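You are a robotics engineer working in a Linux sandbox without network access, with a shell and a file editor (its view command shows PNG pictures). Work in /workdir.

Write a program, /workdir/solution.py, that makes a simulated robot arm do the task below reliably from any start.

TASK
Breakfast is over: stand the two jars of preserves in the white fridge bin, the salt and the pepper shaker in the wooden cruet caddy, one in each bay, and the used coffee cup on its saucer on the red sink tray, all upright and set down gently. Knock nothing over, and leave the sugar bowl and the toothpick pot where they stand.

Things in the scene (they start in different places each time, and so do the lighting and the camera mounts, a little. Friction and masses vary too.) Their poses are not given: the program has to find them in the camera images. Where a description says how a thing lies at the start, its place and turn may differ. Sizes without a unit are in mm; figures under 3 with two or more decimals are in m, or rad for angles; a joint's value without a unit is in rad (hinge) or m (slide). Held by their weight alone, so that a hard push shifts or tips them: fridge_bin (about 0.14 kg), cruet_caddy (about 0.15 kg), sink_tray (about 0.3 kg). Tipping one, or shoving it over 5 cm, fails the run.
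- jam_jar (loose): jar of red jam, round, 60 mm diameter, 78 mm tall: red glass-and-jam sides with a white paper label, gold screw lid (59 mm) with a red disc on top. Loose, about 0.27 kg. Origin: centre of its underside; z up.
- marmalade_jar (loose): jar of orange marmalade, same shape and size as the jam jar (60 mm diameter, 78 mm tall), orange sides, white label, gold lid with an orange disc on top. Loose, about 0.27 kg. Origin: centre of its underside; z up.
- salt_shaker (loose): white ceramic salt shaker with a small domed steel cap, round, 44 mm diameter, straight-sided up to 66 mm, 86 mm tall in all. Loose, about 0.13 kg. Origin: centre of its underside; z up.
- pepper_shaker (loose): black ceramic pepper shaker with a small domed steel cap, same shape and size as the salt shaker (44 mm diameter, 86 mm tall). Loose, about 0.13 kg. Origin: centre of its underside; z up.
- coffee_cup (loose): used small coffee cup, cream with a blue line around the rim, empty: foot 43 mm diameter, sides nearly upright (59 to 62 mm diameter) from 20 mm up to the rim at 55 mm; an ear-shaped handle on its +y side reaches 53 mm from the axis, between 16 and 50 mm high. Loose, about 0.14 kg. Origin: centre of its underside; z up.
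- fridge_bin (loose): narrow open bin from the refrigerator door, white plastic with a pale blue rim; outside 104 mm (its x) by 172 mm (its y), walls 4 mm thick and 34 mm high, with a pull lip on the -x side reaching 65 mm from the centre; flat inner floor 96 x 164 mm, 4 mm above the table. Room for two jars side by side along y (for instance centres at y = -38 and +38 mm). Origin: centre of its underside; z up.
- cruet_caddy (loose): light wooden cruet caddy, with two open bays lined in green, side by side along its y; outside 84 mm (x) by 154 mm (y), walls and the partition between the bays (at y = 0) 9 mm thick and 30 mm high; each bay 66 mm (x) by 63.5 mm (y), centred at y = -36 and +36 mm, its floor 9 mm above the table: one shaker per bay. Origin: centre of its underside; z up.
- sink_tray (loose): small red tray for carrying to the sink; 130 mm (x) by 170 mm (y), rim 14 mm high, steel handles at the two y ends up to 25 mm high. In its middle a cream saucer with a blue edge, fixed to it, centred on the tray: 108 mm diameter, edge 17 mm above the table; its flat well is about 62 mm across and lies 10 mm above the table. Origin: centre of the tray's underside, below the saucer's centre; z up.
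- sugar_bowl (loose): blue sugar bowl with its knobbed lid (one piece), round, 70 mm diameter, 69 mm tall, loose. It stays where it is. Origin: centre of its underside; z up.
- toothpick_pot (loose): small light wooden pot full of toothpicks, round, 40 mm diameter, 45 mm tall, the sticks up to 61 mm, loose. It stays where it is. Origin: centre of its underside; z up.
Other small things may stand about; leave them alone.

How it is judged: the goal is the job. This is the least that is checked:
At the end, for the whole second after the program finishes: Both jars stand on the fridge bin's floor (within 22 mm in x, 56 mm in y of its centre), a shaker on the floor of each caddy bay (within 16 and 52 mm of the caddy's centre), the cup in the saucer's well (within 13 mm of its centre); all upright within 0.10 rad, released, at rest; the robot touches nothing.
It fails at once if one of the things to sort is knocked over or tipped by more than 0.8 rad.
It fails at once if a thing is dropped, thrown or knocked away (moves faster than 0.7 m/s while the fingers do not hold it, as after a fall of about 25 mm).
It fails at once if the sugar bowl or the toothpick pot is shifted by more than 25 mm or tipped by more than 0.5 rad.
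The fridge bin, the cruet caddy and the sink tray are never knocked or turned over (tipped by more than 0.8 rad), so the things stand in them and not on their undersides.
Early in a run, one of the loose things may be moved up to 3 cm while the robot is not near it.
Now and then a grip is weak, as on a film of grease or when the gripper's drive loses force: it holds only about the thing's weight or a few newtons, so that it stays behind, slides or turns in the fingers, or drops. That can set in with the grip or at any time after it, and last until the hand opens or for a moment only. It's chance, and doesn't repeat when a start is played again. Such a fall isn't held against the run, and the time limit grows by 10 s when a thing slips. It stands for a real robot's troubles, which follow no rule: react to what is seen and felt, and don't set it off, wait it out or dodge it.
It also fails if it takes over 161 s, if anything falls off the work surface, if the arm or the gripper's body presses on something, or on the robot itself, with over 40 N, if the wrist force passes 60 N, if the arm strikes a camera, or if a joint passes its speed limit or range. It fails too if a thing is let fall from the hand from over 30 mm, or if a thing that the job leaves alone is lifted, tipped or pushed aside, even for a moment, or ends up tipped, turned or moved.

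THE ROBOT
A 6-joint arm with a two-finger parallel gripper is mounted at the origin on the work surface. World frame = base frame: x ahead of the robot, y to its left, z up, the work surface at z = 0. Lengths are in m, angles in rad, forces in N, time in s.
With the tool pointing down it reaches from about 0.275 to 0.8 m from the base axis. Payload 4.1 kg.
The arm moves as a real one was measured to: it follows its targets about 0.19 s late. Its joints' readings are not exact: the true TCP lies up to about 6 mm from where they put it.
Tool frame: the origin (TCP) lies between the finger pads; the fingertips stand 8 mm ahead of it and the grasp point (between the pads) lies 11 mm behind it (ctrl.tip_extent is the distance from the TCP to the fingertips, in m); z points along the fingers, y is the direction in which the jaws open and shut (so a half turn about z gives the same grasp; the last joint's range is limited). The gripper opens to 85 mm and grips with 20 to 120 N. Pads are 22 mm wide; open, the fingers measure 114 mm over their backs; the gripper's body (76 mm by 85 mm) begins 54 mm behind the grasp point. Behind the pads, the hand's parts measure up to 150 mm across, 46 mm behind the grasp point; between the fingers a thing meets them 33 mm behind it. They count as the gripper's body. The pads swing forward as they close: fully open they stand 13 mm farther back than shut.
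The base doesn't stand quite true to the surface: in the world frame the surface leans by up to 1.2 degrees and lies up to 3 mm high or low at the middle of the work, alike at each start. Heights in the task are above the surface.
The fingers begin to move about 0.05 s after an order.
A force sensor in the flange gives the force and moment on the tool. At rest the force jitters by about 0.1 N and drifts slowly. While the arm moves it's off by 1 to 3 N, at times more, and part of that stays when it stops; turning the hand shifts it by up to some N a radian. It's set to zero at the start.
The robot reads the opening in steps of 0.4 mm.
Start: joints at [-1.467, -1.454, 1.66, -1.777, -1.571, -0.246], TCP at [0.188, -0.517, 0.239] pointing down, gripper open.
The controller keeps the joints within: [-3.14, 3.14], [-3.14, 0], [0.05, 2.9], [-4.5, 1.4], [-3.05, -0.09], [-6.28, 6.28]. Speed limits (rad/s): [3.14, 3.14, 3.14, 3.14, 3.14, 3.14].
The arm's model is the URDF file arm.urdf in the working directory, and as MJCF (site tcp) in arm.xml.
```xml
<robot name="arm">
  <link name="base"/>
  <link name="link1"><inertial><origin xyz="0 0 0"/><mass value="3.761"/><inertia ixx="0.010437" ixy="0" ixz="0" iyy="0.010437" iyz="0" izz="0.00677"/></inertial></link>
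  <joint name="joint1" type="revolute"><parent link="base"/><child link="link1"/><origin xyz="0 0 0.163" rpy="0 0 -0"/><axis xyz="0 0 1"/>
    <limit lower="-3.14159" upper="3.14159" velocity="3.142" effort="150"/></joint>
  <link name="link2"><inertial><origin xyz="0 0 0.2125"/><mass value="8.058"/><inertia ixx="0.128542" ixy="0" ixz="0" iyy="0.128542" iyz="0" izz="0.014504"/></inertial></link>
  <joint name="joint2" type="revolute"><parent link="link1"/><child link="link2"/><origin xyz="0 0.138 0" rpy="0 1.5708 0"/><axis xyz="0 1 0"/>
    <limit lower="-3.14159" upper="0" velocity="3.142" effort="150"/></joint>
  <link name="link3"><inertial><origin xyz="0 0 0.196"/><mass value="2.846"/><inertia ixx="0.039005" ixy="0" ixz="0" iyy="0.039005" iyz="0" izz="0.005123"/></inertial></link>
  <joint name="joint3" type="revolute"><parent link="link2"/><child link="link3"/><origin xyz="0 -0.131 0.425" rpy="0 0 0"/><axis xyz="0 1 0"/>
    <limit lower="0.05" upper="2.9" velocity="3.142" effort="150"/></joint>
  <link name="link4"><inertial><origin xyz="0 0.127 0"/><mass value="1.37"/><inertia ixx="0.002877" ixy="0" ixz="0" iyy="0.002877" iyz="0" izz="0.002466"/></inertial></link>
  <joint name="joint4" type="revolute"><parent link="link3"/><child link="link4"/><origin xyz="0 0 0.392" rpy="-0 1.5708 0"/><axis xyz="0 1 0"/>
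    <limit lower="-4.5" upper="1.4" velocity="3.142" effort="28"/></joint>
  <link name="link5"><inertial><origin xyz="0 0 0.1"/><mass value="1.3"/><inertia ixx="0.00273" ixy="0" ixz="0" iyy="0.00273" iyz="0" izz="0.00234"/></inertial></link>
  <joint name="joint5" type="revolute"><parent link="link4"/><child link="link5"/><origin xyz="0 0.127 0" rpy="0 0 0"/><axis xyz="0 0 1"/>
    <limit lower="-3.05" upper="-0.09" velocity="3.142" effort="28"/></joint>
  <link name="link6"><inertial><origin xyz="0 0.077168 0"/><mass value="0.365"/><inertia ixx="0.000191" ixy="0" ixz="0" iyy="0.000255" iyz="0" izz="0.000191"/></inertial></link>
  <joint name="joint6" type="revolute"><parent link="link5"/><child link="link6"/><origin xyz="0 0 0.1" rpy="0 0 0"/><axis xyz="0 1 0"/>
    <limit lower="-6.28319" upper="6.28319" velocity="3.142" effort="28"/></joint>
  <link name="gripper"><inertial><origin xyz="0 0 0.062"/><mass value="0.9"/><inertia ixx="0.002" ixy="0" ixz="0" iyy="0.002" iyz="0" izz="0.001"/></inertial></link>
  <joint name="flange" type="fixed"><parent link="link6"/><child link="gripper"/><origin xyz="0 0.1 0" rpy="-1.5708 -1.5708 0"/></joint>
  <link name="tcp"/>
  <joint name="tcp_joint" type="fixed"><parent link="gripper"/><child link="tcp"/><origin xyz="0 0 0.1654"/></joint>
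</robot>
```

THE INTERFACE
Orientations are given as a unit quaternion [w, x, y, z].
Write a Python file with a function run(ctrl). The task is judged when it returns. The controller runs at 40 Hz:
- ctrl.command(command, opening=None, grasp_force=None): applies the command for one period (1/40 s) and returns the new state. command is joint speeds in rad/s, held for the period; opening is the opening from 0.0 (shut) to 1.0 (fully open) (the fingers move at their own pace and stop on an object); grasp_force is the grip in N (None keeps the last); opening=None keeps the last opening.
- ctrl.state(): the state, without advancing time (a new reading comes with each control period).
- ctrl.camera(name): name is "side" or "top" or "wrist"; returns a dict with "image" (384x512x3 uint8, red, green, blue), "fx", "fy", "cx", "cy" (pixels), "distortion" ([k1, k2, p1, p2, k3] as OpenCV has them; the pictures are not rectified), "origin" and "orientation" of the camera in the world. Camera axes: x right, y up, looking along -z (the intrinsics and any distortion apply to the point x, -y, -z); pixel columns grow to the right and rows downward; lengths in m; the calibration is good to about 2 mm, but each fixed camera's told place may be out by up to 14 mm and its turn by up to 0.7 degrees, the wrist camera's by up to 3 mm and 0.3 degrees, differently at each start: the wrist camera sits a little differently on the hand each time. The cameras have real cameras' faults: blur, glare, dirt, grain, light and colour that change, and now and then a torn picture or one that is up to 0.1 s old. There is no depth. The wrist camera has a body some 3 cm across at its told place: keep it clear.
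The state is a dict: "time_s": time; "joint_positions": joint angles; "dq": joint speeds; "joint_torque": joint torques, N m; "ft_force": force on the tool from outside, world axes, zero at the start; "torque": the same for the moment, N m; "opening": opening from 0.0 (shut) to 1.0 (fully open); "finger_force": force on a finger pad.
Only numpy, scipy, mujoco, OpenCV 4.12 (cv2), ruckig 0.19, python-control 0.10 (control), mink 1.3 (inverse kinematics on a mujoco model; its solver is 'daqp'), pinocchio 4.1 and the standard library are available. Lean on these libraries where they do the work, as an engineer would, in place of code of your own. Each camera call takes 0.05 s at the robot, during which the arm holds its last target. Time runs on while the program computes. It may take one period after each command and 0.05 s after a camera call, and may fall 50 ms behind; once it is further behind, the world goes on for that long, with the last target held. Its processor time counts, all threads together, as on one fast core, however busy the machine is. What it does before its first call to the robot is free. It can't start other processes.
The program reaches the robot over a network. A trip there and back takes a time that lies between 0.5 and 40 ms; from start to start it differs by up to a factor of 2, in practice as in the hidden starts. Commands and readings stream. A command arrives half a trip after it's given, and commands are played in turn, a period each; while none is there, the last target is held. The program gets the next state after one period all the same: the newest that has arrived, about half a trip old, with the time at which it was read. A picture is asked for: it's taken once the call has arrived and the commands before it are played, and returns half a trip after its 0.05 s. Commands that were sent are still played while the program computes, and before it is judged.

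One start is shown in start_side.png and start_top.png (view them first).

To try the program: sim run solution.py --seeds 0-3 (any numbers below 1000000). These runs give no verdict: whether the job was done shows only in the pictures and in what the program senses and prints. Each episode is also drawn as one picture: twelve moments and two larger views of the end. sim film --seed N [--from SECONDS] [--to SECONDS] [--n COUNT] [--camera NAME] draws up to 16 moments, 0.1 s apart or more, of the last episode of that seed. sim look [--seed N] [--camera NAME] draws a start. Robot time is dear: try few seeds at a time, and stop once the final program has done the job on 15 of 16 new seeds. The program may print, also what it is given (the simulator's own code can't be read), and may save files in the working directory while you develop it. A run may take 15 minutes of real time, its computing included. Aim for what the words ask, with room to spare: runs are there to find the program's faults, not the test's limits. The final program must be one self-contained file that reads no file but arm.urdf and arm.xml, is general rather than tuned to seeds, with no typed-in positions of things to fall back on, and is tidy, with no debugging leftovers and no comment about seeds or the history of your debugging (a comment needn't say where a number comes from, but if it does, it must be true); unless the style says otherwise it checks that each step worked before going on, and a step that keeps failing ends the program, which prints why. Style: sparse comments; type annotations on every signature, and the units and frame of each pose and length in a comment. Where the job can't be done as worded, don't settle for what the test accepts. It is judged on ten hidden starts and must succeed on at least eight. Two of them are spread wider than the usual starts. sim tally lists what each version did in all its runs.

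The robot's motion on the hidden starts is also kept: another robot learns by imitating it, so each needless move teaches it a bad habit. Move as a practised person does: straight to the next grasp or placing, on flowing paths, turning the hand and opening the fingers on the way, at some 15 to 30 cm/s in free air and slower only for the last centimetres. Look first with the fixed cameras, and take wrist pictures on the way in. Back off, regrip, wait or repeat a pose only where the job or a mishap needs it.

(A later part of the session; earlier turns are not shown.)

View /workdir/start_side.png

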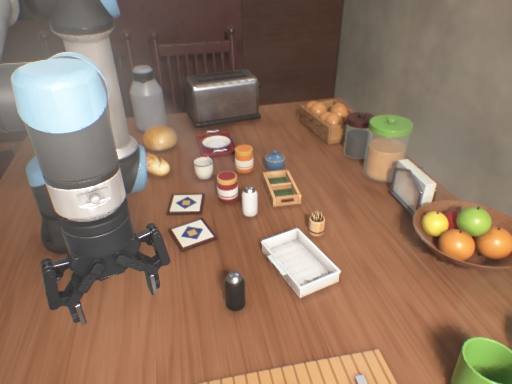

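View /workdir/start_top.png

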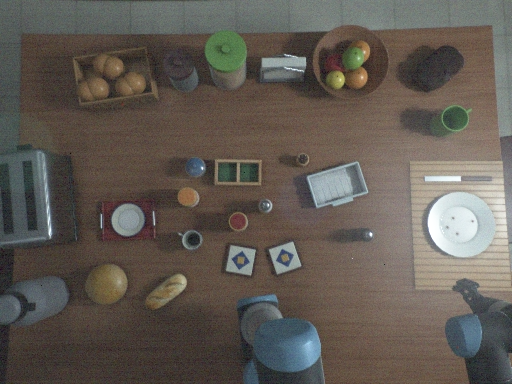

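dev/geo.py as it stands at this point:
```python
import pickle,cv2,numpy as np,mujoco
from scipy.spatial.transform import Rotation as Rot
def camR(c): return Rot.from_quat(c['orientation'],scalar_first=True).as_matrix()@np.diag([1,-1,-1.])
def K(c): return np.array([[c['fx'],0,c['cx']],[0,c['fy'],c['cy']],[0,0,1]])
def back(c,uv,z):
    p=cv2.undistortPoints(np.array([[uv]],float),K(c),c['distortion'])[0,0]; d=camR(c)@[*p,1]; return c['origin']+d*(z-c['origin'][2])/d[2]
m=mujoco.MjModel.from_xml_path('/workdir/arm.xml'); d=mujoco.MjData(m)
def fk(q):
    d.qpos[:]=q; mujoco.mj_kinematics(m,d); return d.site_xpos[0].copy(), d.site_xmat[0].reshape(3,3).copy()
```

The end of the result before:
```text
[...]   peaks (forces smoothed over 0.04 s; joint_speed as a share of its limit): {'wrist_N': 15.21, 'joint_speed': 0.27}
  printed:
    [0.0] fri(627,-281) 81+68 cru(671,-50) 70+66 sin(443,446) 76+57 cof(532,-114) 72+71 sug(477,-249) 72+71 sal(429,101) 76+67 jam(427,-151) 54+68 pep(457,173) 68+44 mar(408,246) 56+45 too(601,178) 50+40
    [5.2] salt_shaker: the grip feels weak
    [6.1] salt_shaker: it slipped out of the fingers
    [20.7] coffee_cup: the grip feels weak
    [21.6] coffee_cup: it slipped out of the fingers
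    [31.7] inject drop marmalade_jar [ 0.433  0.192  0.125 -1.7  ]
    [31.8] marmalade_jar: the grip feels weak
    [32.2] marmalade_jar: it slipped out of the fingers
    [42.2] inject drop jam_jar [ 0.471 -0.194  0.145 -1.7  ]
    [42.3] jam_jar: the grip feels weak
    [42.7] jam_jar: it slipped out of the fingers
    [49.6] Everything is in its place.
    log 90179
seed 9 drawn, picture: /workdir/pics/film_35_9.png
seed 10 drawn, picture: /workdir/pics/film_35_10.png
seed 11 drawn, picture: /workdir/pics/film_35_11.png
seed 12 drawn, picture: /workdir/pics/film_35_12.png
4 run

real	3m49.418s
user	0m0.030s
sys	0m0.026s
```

```bash
cd /workdir; for t in 50102 69342 27498 90179; do echo $t; python dev/show.py $t | awk '$1>29' | grep -v "==.*place" | cut -c1-130 | head -40; done; python dev/show.py 69342 24 >/dev/null; python -c "
import cv2,numpy as np
cv2.imwrite('/tmp/c.png',np.vstack([cv2.imread(f'pics/film_35_{i}.png')[675:] for i in (9,10,11,12)]))"
```

View /tmp/c.png

View /tmp/a.png

```text
50102
 29.8    pic38 coffee_c [355.  303.5] yaw -0.61 d=[-0.1  0.9] base 0 s=0.68 vis=0.43 
 31.1    pic39 coffee_c [450.6 380. ] yaw -0.61 d=[ -2.2 -10.9] base 78 s=0.15 vis=0.46 slide 19.6
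 31.2    pic39 sink_tra [473.9 421.8] yaw -0.22 d=[-11.7   0.5] base 0 s=0.39 vis=0.43 
 31.2 == find_again coffee_cup
 31.2    pic39 coffee_c [416.7 361. ] yaw -0.26 d=[-47.5 -40.2] base 0 s=0.37 vis=1.00 
 32.5    pic40 coffee_c [415.4 371. ] yaw 0.00 d=[-1.3 10. ] base 0 s=0.20 vis=0.98 
69342
 29.7    pic35 coffee_c [426.8  47.1] yaw -2.18 d=[1.3 2.3] base 0 s=0.64 vis=0.48 
 31.2 == find_again coffee_cup
 32.2 == pick coffee_cup
 32.2    pic36 coffee_c [488.5 188.7] yaw 0.00 d=[34.2  6.9] base 0 s=0.38 vis=1.00 
 32.2    pic36 coffee_c [489.1 187.9] yaw -2.18 d=[ 0.6 -0.8] base 0 s=0.25 vis=1.00 
 32.4    pic37 coffee_c [488.7 186.6] yaw -2.18 d=[ 0.2 -2.1] base 0 s=0.24 vis=1.00 
 32.4    pic37 salt_sha [407.1 271.3] yaw 0.00 d=[-4.   3.2] base 0 s=0.69 vis=0.89 
 33.1    pic38 coffee_c [492.1 185.8] yaw -2.18 d=[ 3.5 -3. ] base 0 s=0.22 vis=1.00 
 33.1    pic38 salt_sha [406.7 270.9] yaw 0.00 d=[-0.4 -0.4] base 0 s=0.68 vis=0.75 
 33.2    pic39 coffee_c [494.6 184.5] yaw -2.18 d=[ 6.1 -4.3] base 0 s=0.20 vis=1.00 
 33.3    pic39 toothpic [609.5 191.5] yaw 0.00 d=[-2.6  1.6] base 0 s=0.42 vis=0.81 
 33.4    pic40 coffee_c [497.2 184.2] yaw -2.18 d=[ 8.7 -4.6] base 0 s=0.18 vis=1.00 
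 33.4    pic40 toothpic [608.5 191.5] yaw 0.00 d=[-1.  0.] base 0 s=0.44 vis=0.91 
 33.6    pic41 coffee_c [497.5 184.5] yaw -2.18 d=[ 8.9 -4.2] base 0 s=0.17 vis=1.00 
 33.6    pic41 toothpic [608.8 191.5] yaw 0.00 d=[0.3 0.1] base 0 s=0.42 vis=0.89 
 33.7 == find_again coffee_cup
 35.3 == pick coffee_cup
 35.3    pic42 coffee_c [489.6 188.4] yaw 0.00 d=[ 1.1 -0.3] base 0 s=0.37 vis=1.00 
 35.3    pic42 coffee_c [490.4 187.8] yaw -2.18 d=[ 0.8 -0.6] base 0 s=0.24 vis=1.00 
 35.5    pic43 coffee_c [490.3 187.9] yaw -2.97 d=[ 0.7 -0.5] base 0 s=0.25 vis=1.00 
 35.5    pic43 salt_sha [407.3 270.8] yaw 0.00 d=[ 0.5 -0.1] base 0 s=0.67 vis=1.00 
 36.0    pic44 coffee_c [492.3 185.7] yaw -2.97 d=[ 2.  -2.3] base 0 s=0.25 vis=1.00 
 36.2    pic45 coffee_c [495.6 182. ] yaw -2.97 d=[ 5.3 -5.9] base 0 s=0.21 vis=1.00 
 36.4    pic46 coffee_c [498.8 174.4] yaw -2.97 d=[  8.5 -13.6] base 0 s=0.17 vis=1.00 
 36.5    pic47 coffee_c [498.3 174.2] yaw -2.97 d=[  8.  -13.7] base 0 s=0.20 vis=1.00 
 36.7 == find_again coffee_cup
 38.2 == pick coffee_cup
 38.2    pic48 coffee_c [492.4 185.4] yaw 0.00 d=[ 2.1 -2.5] base 0 s=0.38 vis=1.00 
 38.2    pic48 coffee_c [493.5 184.3] yaw 2.97 d=[ 1.1 -1.1] base 0 s=0.26 vis=1.00 
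 38.4    pic49 coffee_c [492.9 184.6] yaw -2.97 d=[-0.6  0.4] base 0 s=0.26 vis=1.00 
 38.5    pic49 salt_sha [409.9 269.7] yaw 0.00 d=[ 2.7 -1.1] base 0 s=0.67 vis=0.89 
 38.5    pic49 toothpic [611.5 191.2] yaw 0.00 d=[ 2.7 -0.4] base 0 s=0.46 vis=1.00 
 39.0    pic50 coffee_c [493.5 181.1] yaw 2.97 d=[ 0.6 -3.5] base 0 s=0.26 vis=1.00 
 40.0    pic51 coffee_c [492.5 180.8] yaw 2.97 d=[-1.3 -0.5] base 0 s=0.22 vis=0.51 
 41.5    pic52 coffee_c [503.8 363.3] yaw 2.97 d=[ 2.8 -5.6] base 125 s=0.20 vis=0.53 slide 10.6
 41.6    pic52 sink_tra [503.3 419.6] yaw -0.08 d=[1.4 1.5] base 0 s=0.61 vis=0.34 
 41.7    pic53 coffee_c [492.5 419.1] yaw 2.97 d=[-9.2 13.9] base 113 s=0.12 vis=0.46 slide -26.4
 41.8    pic53 sink_tra [503.4 420.3] yaw -0.08 d=[0.1 0.7] base 0 s=0.68 vis=0.53 
 43.2 == pick salt_shaker
 43.2    pic54 coffee_c [501.  423.2] yaw 2.97 d=[-2.4  2.9] base 7 s=-0.05 vis=0.53 off slot [-2.4  2.9]
27498
 29.6    pic39 jam_jar  [474.4 103.9] yaw 0.00 d=[-0.8 -0.7] base 0 s=0.60 vis=0.38 
 30.6    pic40 jam_jar  [481.9 133. ] yaw -0.00 d=[0.  0.1] base 71 s=0.60 vis=0.39 slide 0.0
 30.7    pic40 fridge_b [517.5 287.7] yaw -0.26 d=[0.  1.5] base 0 s=0.60 vis=0.36 
 30.7    pic40 sugar_bo [607.2 173.1] yaw 0.00 d=[ 2.1 -0.8] base 0 s=0.62 vis=0.84 
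 30.9    pic41 jam_jar  [489.1 228. ] yaw 0.00 d=[-11.9  10.2] base 72 s=0.08 vis=0.26 slide -26.2
 31.0    pic41 fridge_b [519.1 290.2] yaw -0.25 d=[1.6 2.5] base 0 s=0.68 vis=0.53 
 31.1 == find_again jam_jar
 32.6    pic42 jam_jar  [500.1 170.5] yaw 0.00 d=[ -3.5 -59.8] base 0 s=0.26 vis=1.00 
90179
 29.6    pic34 marmalad [412.1 236.9] yaw 0.00 d=[-2.1 -2.3] base 0 s=0.62 vis=0.60 
 29.9    pic35 marmalad [411.8 237.9] yaw 0.00 d=[-0.3  1. ] base 0 s=0.65 vis=1.00 
 30.7    pic36 marmalad [411.9 239.2] yaw 0.00 d=[-0.   1.3] base 0 s=0.72 vis=0.39 
 32.2 == find_again marmalade_jar
 33.5 == pick marmalade_jar
 33.5    pic37 marmalad [447.  156.4] yaw 0.00 d=[-22.4  39.2] base 0 s=0.64 vis=1.00 
 33.5    pic37 marmalad [447.7 156.1] yaw -0.00 d=[ 0.6 -0.3] base 0 s=0.65 vis=1.00 
 33.7    pic38 marmalad [447.8 156.1] yaw -0.00 d=[0.1 0. ] base 0 s=0.63 vis=1.00 
 33.9    pic39 marmalad [447.8 156.2] yaw -0.00 d=[-0.   0.1] base 0 s=0.65 vis=1.00 
 35.2    pic40 marmalad [447.7 157.1] yaw -0.00 d=[-0.1  0.9] base 0 s=0.70 vis=0.39 
 37.2    pic41 marmalad [ 596.  -153.4] yaw -0.00 d=[ 0.3 -0.4] base 84 s=0.62 vis=0.39 slide 0.8
 37.3    pic41 fridge_b [ 638.5 -288.7] yaw -0.16 d=[ 5.1 -1.5] base 0 s=0.63 vis=0.50 
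 37.6    pic42 marmalad [ 629.2 -222.5] yaw -0.00 d=[ 0.2 -0.1] base 81 s=0.45 vis=0.39 slide 0.2
 37.7    pic42 fridge_b [ 638.  -289.5] yaw -0.17 d=[-0.5 -0.8] base 0 s=0.56 vis=0.55 
 38.8 == pick jam_jar
 38.8    pic43 marmalad [ 644.9 -250.6] yaw -0.00 d=[0.5 0.3] base 4 s=0.44 vis=0.35 off slot [0.4 0.5]
 40.0    pic44 jam_jar  [ 433.1 -161.3] yaw 0.00 d=[-0.7  2. ] base 0 s=0.66 vis=0.53 
 40.1    pic44 sugar_bo [ 486.8 -261.5] yaw 0.00 d=[ 2.8 -5.1] base 0 s=0.65 vis=1.00 
 40.4    pic45 jam_jar  [ 432.6 -160.9] yaw 0.00 d=[-0.5  0.3] base 0 s=0.68 vis=0.87 
 41.2    pic46 jam_jar  [ 432.6 -160.2] yaw 0.00 d=[-0.2  0.9] base 0 s=0.69 vis=0.39 
 42.7 == find_again jam_jar
 43.9 == pick jam_jar
 43.9    pic47 jam_jar  [ 591.1 -120.6] yaw 0.00 d=[ 55.8 126.5] base 0 s=0.47 vis=0.82 
 43.9    pic47 jam_jar  [ 591.  -121.2] yaw -0.00 d=[-0.1 -0.6] base 0 s=0.38 vis=0.86 
 44.8    pic48 jam_jar  [ 590.4 -122.8] yaw -0.00 d=[-0.6 -1.6] base 0 s=0.38 vis=1.00 
 44.8    pic48 fridge_b [ 639.  -288.9] yaw -0.17 d=[1.  0.6] base 0 s=0.71 vis=0.47 
 44.9    pic49 jam_jar  [ 589.4 -124.1] yaw -0.00 d=[-1.  -1.3] base 0 s=0.36 vis=1.00 
 46.1    pic50 jam_jar  [ 589.3 -123. ] yaw -0.00 d=[-0.4  1.2] base 0 s=0.39 vis=0.39 
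 47.2    pic51 jam_jar  [ 609.2 -221. ] yaw -0.00 d=[-1.6  1. ] base 109 s=0.28 vis=0.39 slide -1.7
 47.3    pic51 fridge_b [ 638.5 -289.2] yaw -0.17 d=[-0.4 -0.3] base 0 s=0.61 vis=0.58 
 47.6    pic52 jam_jar  [ 625.2 -297. ] yaw -0.00 d=[-1.2  1.4] base 107 s=0.25 vis=0.40 slide -2.5
 47.7    pic52 fridge_b [ 637.2 -292.6] yaw -0.18 d=[-1.4 -3.4] base 0 s=0.61 vis=0.55 
 48.8    pic53 jam_jar  [ 630.6 -327. ] yaw -0.00 d=[0.4 3.9] base 4 s=0.31 vis=0.41 off slot [0.3 4.1]
```

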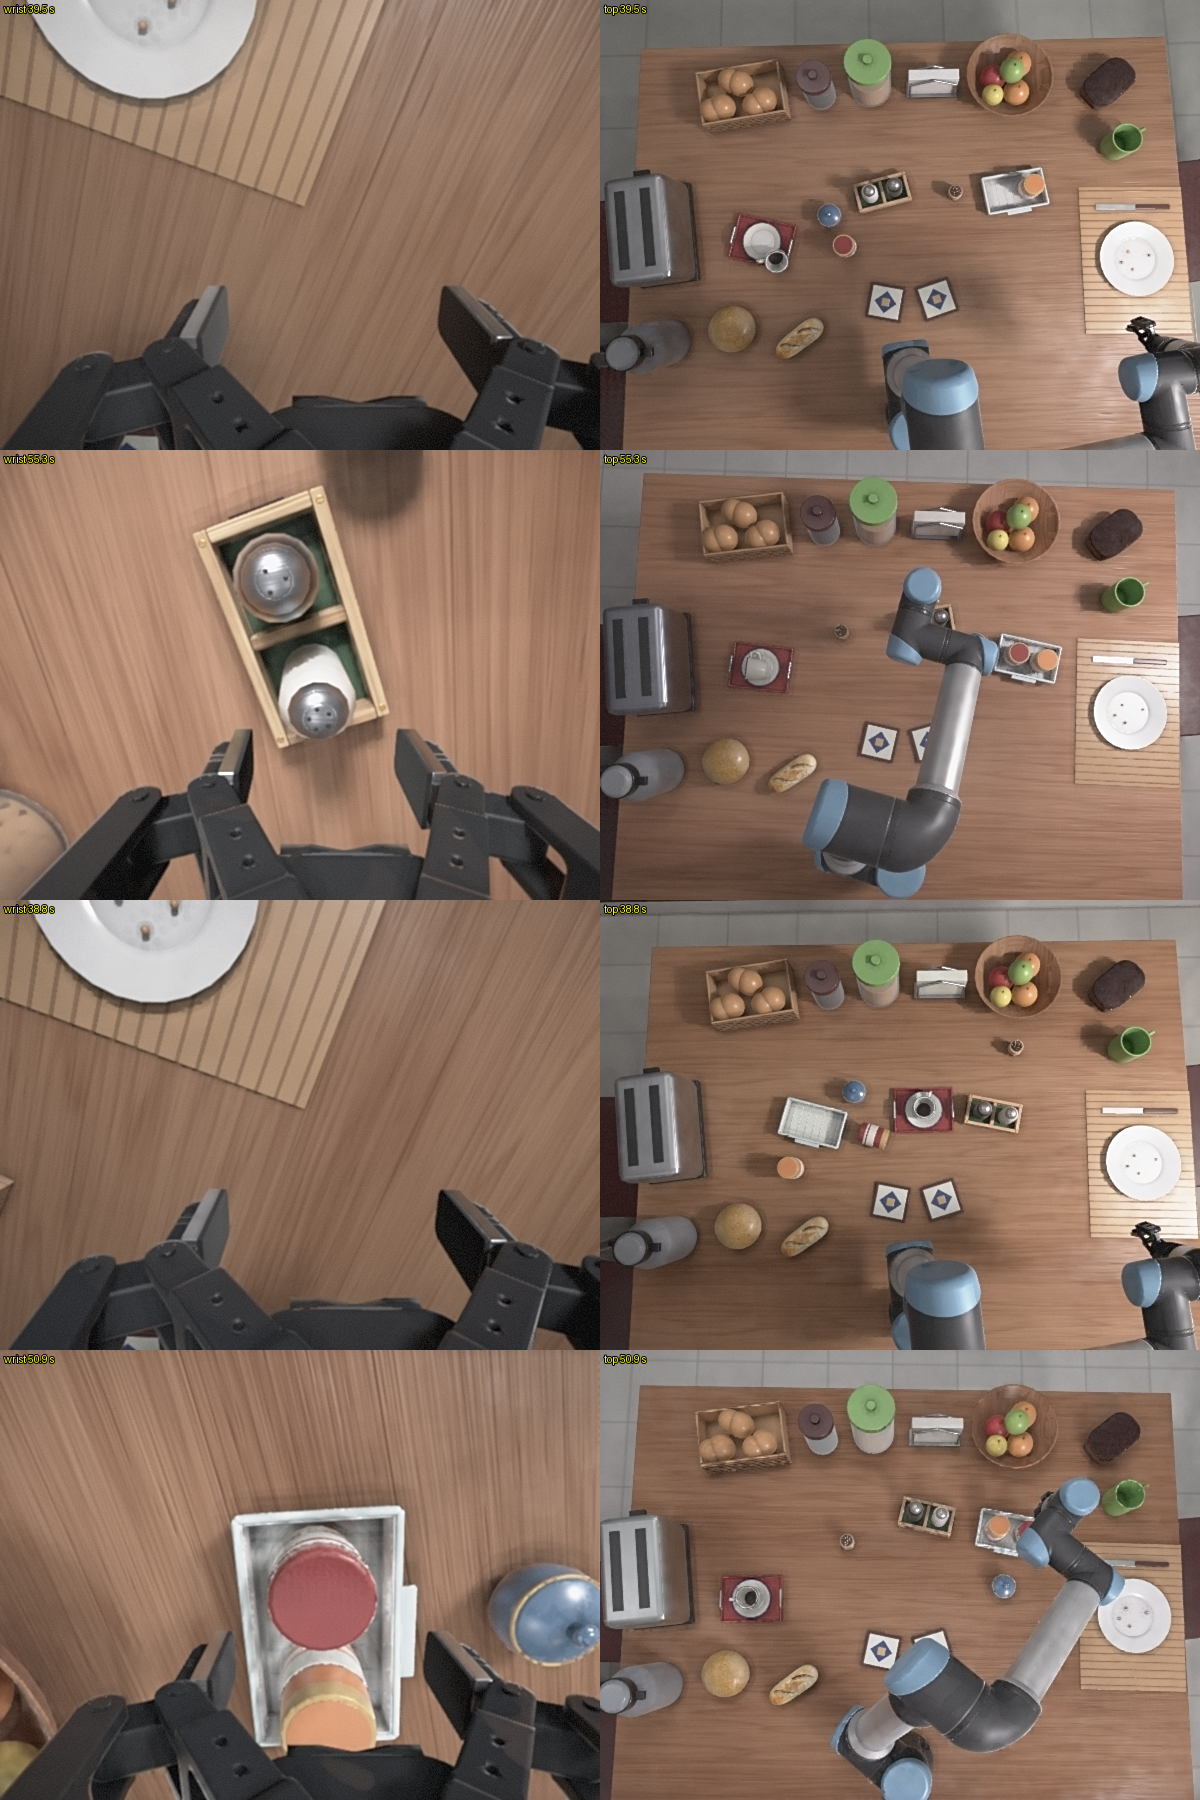

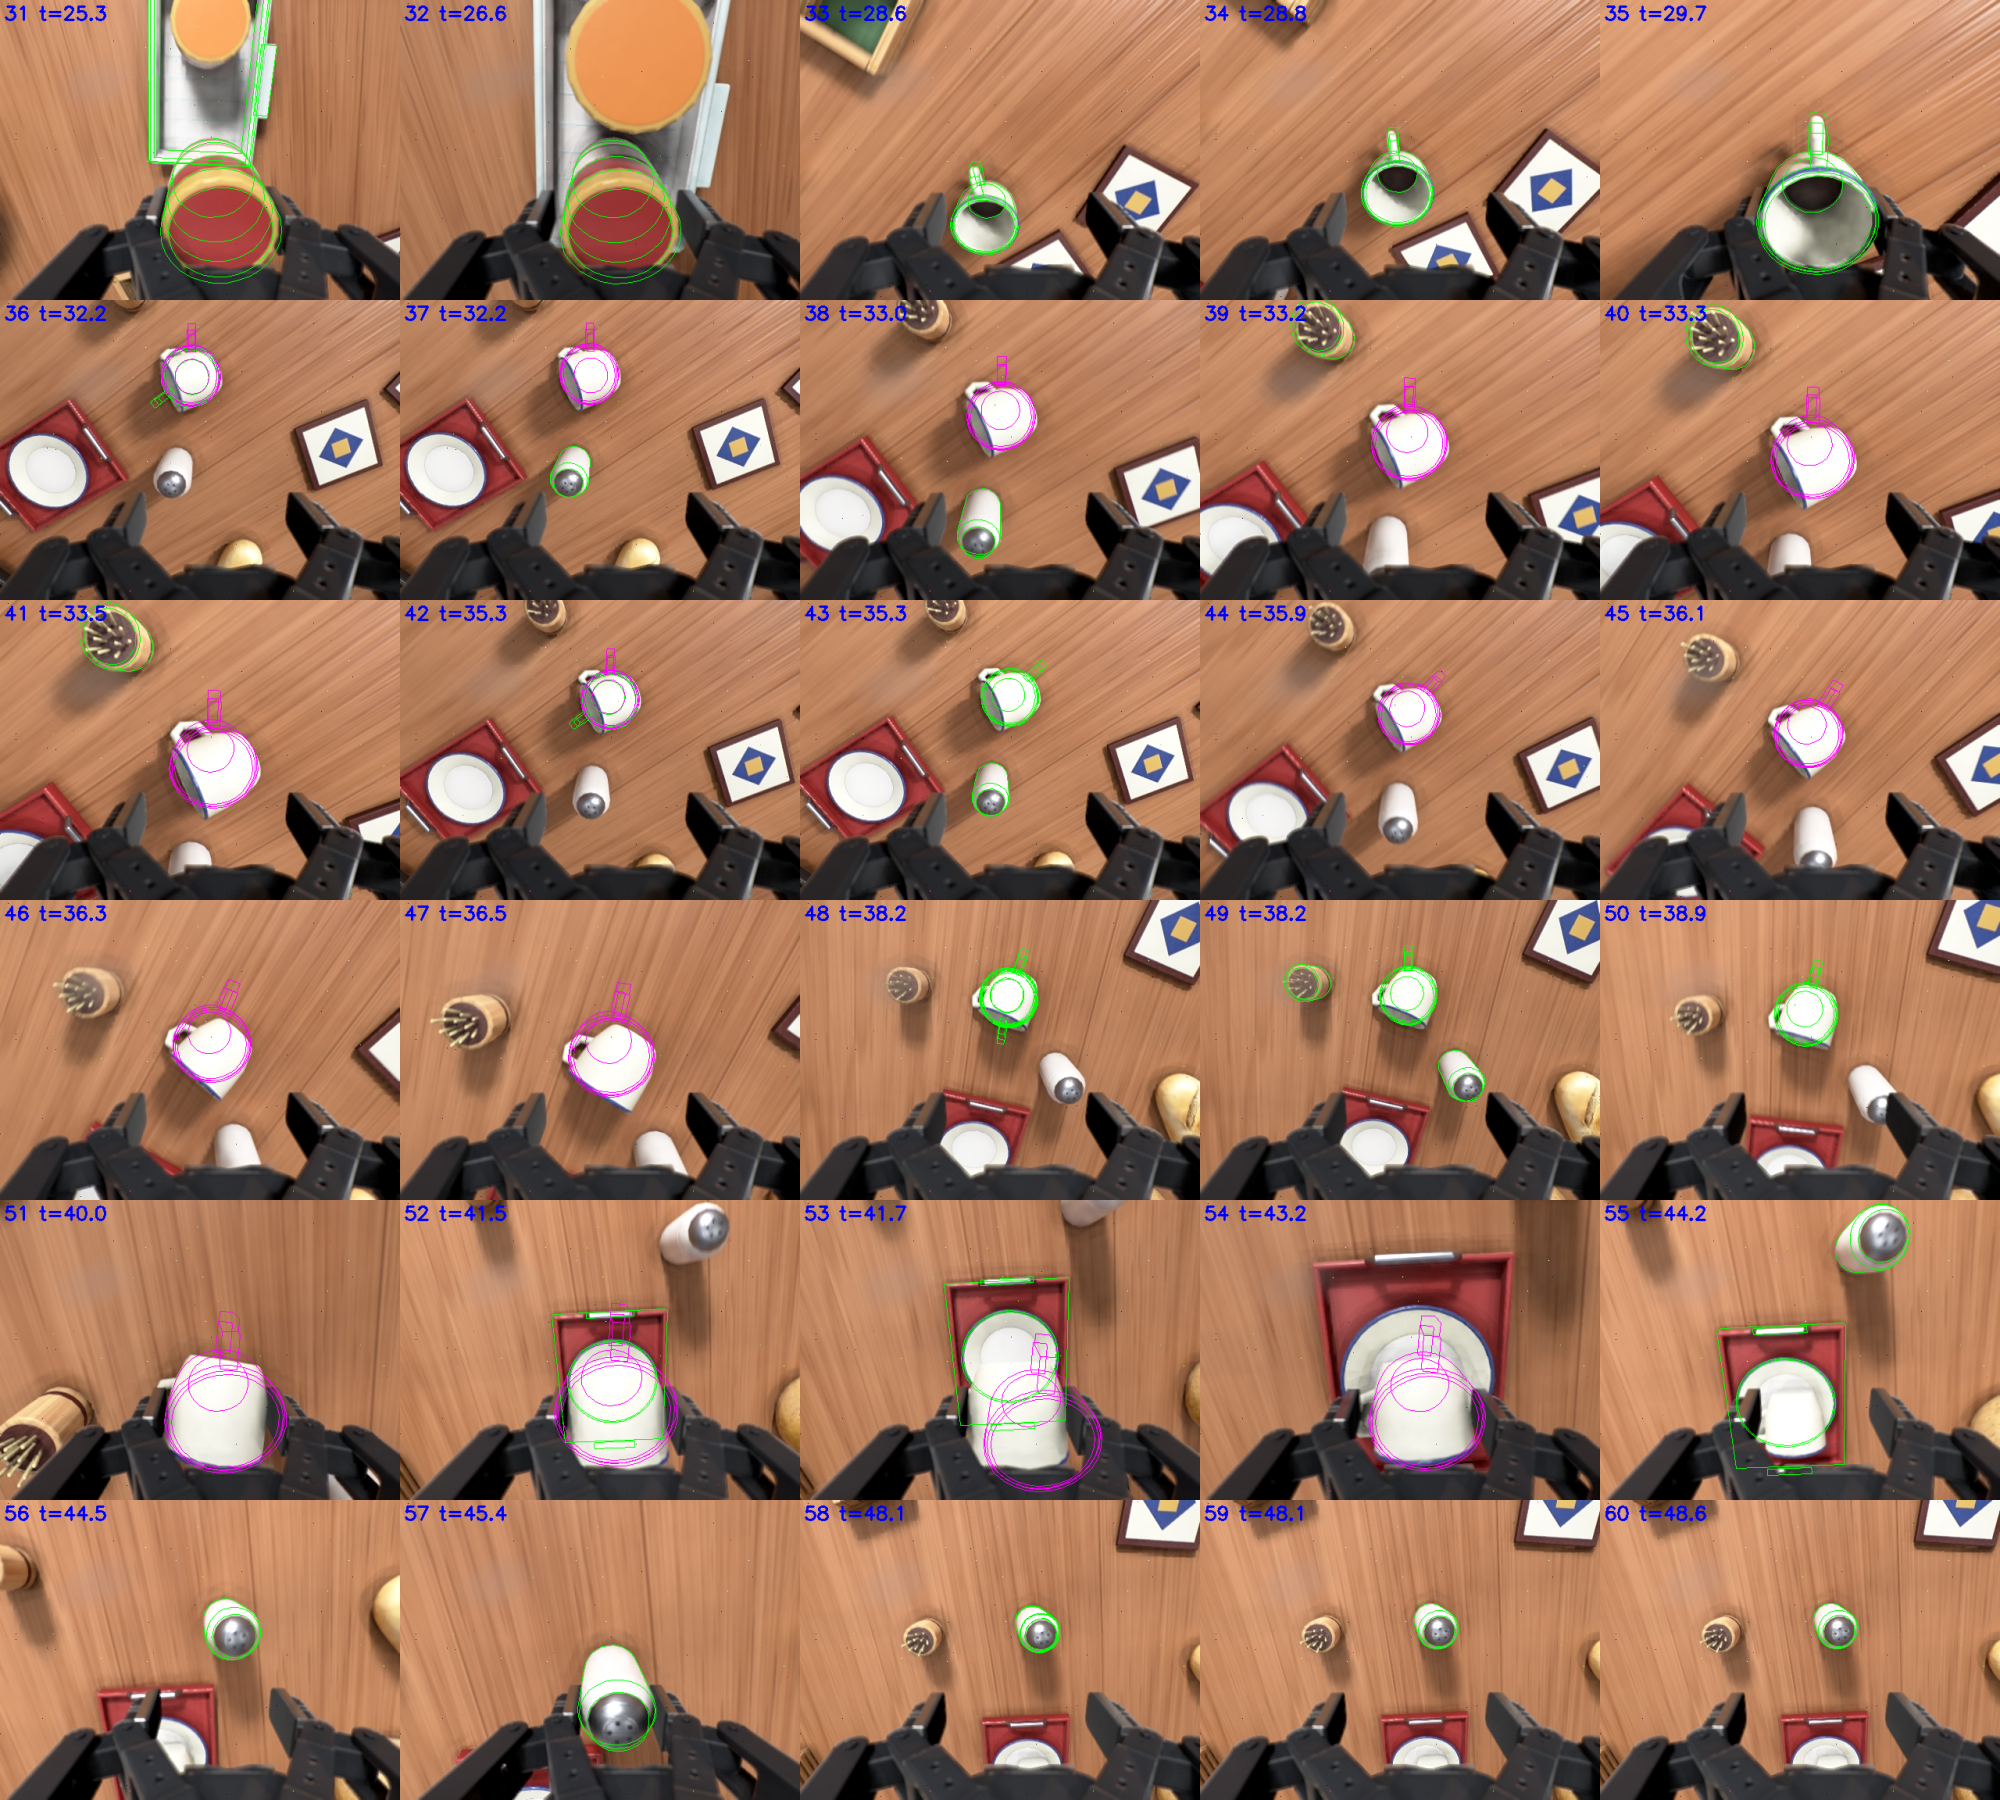

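```bash
cd /workdir; cat > dev/tr.py <<'E'
import sys,pickle; sys.path.insert(0,'dev')
from geo import *
np.set_printoptions(suppress=True,linewidth=190,precision=1)
L=pickle.load(open(f'data/run_{sys.argv[1]}.pkl','rb'))
for s,v,o,x in L['steps']:
    if float(sys.argv[2])<s['time_s']<float(sys.argv[3]): print(f"{s['time_s']:.3f}",fk(s['joint_positions'])[0]*1000,x[:3]*1000,f"ff {s['finger_force']:.1f} gap {s['opening']*85:.1f}",s['ft_force'])
E
python dev/tr.py 27498 11.2 12.5; python dev/show.py 27498 | awk '$1>10 && $1<17'; sim film --seed 11 --from 11.6 --to 13.1 --n 12 --camera side
```

```text
11.225 [ 417.3 -195.4   65.8] [ 418.1 -194.4   52. ] ff 0.0 gap 68.1 [-0.2 -0.7  0.4]
11.250 [ 417.3 -195.3   63.5] [ 418.1 -194.4   52. ] ff 0.0 gap 68.1 [ 0.1 -0.9 -0.6]
11.275 [ 417.3 -195.2   61.5] [ 418.1 -194.4   52. ] ff 0.0 gap 68.1 [ 0.8 -0.9 -0.2]
11.300 [ 417.3 -195.1   59.9] [ 418.1 -194.4   52. ] ff 0.0 gap 68.1 [ 0.6 -0.1 -0.2]
11.325 [ 417.3 -195.1   58.7] [ 418.1 -194.4   52. ] ff 0.0 gap 68.1 [ 0.9 -0.2  0.1]
11.350 [ 417.3 -195.1   57.6] [ 418.1 -194.4   52. ] ff 0.0 gap 68.1 [0.5 0.  0.3]
11.375 [ 417.3 -195.1   56.9] [ 418.1 -194.4   52. ] ff 0.0 gap 68.1 [ 0.1 -0.   0.5]
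11.400 [ 417.3 -195.1   56.3] [ 418.1 -194.4   52. ] ff 0.0 gap 68.1 [-0.  -0.5 -0.4]
11.425 [ 417.3 -195.    55.8] [ 418.1 -194.4   52. ] ff 0.0 gap 65.5 [-0.3 -0.6 -0.3]
11.450 [ 417.3 -195.    55.4] [ 418.1 -194.4   52. ] ff 0.0 gap 62.1 [-0.1 -0.6 -0. ]
11.475 [ 417.3 -195.    55.1] [ 418.1 -194.4   52. ] ff 0.0 gap 58.8 [ 0.2 -0.6  0.1]
11.500 [ 417.3 -195.    54.8] [ 418.1 -194.4   52. ] ff 0.0 gap 55.0 [ 0.2 -0.6  0.1]
11.525 [ 417.3 -195.    54.7] [ 418.1 -194.4   52. ] ff 0.0 gap 51.3 [ 0.3 -0.6  0.2]
11.550 [ 417.3 -195.    54.5] [ 418.1 -194.4   52. ] ff 0.0 gap 47.5 [ 0.1 -0.6  0.1]
11.575 [ 417.4 -195.    54.4] [ 418.1 -194.4   52. ] ff 0.7 gap 43.8 [ 0.6 -0.9  1.1]
11.600 [ 417.5 -195.2   54.6] [ 418.1 -194.4   52. ] ff 24.7 gap 42.7 [-1.7  1.5  9.3]
11.625 [ 417.5 -195.2   54.6] [ 418.1 -194.4   52. ] ff 24.6 gap 42.7 [-2.4  1.   9.1]
11.650 [ 417.5 -195.2   54.6] [ 418.1 -194.4   52. ] ff 24.7 gap 42.7 [-2.6  1.1 10.5]
11.725 [ 417.5 -195.2   54.6] [ 418.1 -194.4   52. ] ff 24.8 gap 42.7 [-2.9  1.6 11.4]
11.750 [ 417.5 -195.2   54.6] [ 418.1 -194.4   52.1] ff 24.8 gap 42.7 [-3.1  1.2 11.3]
11.775 [ 417.5 -195.2   54.6] [ 418.2 -194.3   52.4] ff 24.8 gap 42.7 [-3.   1.4 11.7]
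11.800 [ 417.5 -195.2   54.5] [ 418.4 -194.2   53. ] ff 23.5 gap 42.7 [ 0.1 -0.   1.8]
11.825 [ 417.5 -195.1   54.4] [ 418.7 -194.2   54. ] ff 23.7 gap 42.7 [ 0.5 -0.8  2.7]
11.850 [ 417.5 -195.1   54.4] [ 419.  -194.2   55.4] ff 20.7 gap 42.7 [ 0.2 -0.8 -0.1]
11.875 [ 417.4 -195.    54.5] [ 419.1 -194.2   57.3] ff 9.9 gap 43.0 [ 0.3 -0.8 -0.6]
11.900 [ 417.4 -194.9   54.7] [ 419.2 -194.2   59.9] ff 7.6 gap 43.0 [ 0.3 -0.3 -0.8]
11.925 [ 417.5 -194.9   55.2] [ 419.2 -194.2   63. ] ff 7.3 gap 43.0 [ 0.1 -0.1 -1. ]
11.950 [ 417.6 -194.8   55.9] [ 419.2 -194.2   66.6] ff 7.1 gap 43.0 [ 0.5 -0.1 -0.7]
11.975 [ 417.7 -194.8   56.9] [ 419.2 -194.2   70.8] ff 6.8 gap 43.0 [ 0.2 -0.2 -0.8]
12.000 [ 417.7 -194.8   58.3] [ 419.2 -194.2   75.5] ff 6.5 gap 43.0 [ 0.2  0.2 -0.7]
12.025 [ 417.8 -194.8   60.2] [ 419.3 -194.2   80.4] ff 6.0 gap 43.0 [ 0.2  0.3 -0.5]
12.050 [ 417.8 -194.8   62.4] [ 419.5 -194.2   85.7] ff 5.4 gap 43.0 [-0.6  0.2 -1.3]
12.075 [ 417.9 -194.9   65.1] [ 420.  -194.2   91.1] ff 4.7 gap 43.0 [ 0.6  0.2 -1. ]
12.100 [ 417.9 -194.9   68.2] [ 420.8 -194.1   96.6] ff 3.7 gap 43.0 [-0.4  0.1 -0.6]
12.125 [ 418.  -195.    71.7] [ 422.  -194.1  102.1] ff 2.4 gap 43.0 [ 0.7 -0.1  0.1]
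12.150 [ 418.2 -195.1   75.6] [ 423.6 -194.   107.6] ff 0.1 gap 41.2 [0.6 0.7 0.6]
12.175 [ 418.5 -195.2   79.8] [ 425.8 -193.9  113.1] ff 0.1 gap 37.4 [-1.1  0.3 -0.6]
12.200 [ 418.9 -195.3   84.3] [ 428.4 -193.8  118.6] ff 0.2 gap 33.7 [-0.6 -0.5 -0.2]
12.225 [ 419.6 -195.4   89. ] [ 431.6 -193.7  124.1] ff 0.2 gap 29.6 [-0.7 -0.8  0.2]
12.250 [ 420.5 -195.4   93.8] [ 434.3 -193.6  128.8] ff 0.0 gap 25.4 [-0.3 -0.1 -0.6]
12.275 [ 421.8 -195.5   98.8] [ 436.5 -193.5  132.8] ff 0.0 gap 21.7 [-0.8 -0.4 -0.3]
12.300 [ 423.3 -195.6  103.9] [ 438.3 -193.4  135.9] ff 0.0 gap 24.0 [-0.4 -0.4 -0.1]
12.325 [ 425.  -195.6  109. ] [ 439.7 -193.3  138.3] ff 0.0 gap 27.3 [ 0.1 -0.9 -0.1]
12.350 [ 426.8 -195.6  113.9] [ 440.5 -193.3  139.8] ff 0.0 gap 29.2 [-0.1 -0.7  1.5]
12.375 [ 428.7 -195.7  118.5] [ 441.  -193.3  140.6] ff 0.0 gap 29.6 [-0.2 -0.4  0.8]
12.400 [ 430.5 -195.7  122.8] [ 441.  -193.3  140.6] ff 0.0 gap 29.6 [ 1.  -0.7  1.4]
12.425 [ 432.1 -195.6  126.6] [ 441.  -193.3  140.6] ff 0.0 gap 29.6 [ 0.1 -0.2  1.2]
12.450 [ 433.5 -195.6  129.9] [ 441.  -193.3  140.6] ff 0.0 gap 29.6 [-0.1  0.   1.6]
12.475 [ 434.7 -195.5  132.6] [ 441.  -193.3  140.6] ff 0.0 gap 31.8 [-0.1 -0.1  1.2]
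 10.6    pic17 pepper_s [ 417.1 -195.2] yaw 0.00 d=[0.6 0.4] base 0 s=0.50 vis=0.75 
 10.6    pic17 cruet_ca [ 542.9 -224.2] yaw -0.19 d=[1.6 0.1] base 0 s=0.64 vis=0.81 
 10.7    pic18 pepper_s [ 418.1 -194.4] yaw 0.00 d=[1.  0.8] base 0 s=0.56 vis=1.00 
 11.7 == place pepper_shaker
 11.7    pic19 pepper_s [ 417.2 -194.8] yaw 0.00 d=[-1.  -0.2] base 0 s=0.55 vis=0.50 
 12.4 == find_again pepper_shaker
 13.4 == pick pepper_shaker
 13.4    pic20 pepper_s [ 417.5 -194.6] yaw 0.00 d=[-2.3 -0.1] base 0 s=0.62 vis=1.00 
 13.4    pic20 pepper_s [ 418.  -193.5] yaw -0.00 d=[0.5 1.2] base 0 s=0.51 vis=1.00 
 13.4    pic21 pepper_s [ 418.2 -193.4] yaw -0.00 d=[0.1 0.1] base 0 s=0.51 vis=1.00 
 13.7    pic21 sink_tra [554.4 -24.8] yaw 0.02 d=[5.6 0.4] base 0 s=0.68 vis=0.76 
 13.8    pic21 cruet_ca [ 543.3 -224. ] yaw -0.18 d=[0.4 0.2] base 0 s=0.60 vis=0.67 
 13.8    pic21 coffee_c [422.6 -70.4] yaw -1.92 d=[ 1.6 -1.8] base 0 s=0.65 vis=0.84 
 14.1    pic22 pepper_s [ 418.  -193.5] yaw -0.00 d=[-0.2 -0.1] base 0 s=0.53 vis=1.00 
 15.1 == place pepper_shaker
 15.1    pic23 pepper_s [ 417.7 -194.1] yaw -0.00 d=[-0.4 -0.5] base 0 s=0.54 vis=0.49 
 16.1    pic24 pepper_s [ 467.1 -192.3] yaw -0.00 d=[-0.5  0.3] base 104 s=0.40 vis=0.50 slide -1.1
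 16.2    pic24 cruet_ca [ 543.4 -224.2] yaw -0.19 d=[ 0.1 -0.2] base 0 s=0.64 vis=0.88 
 16.3    pic25 pepper_s [ 502.3 -191.2] yaw 0.00 d=[-1.4 -0.2] base 119 s=0.40 vis=0.51 slide -1.0
 16.4    pic25 cruet_ca [ 543.1 -224.2] yaw -0.19 d=[-0.3 -0. ] base 0 s=0.67 vis=0.86 
picture: /workdir/pics/part_0_11.png
```

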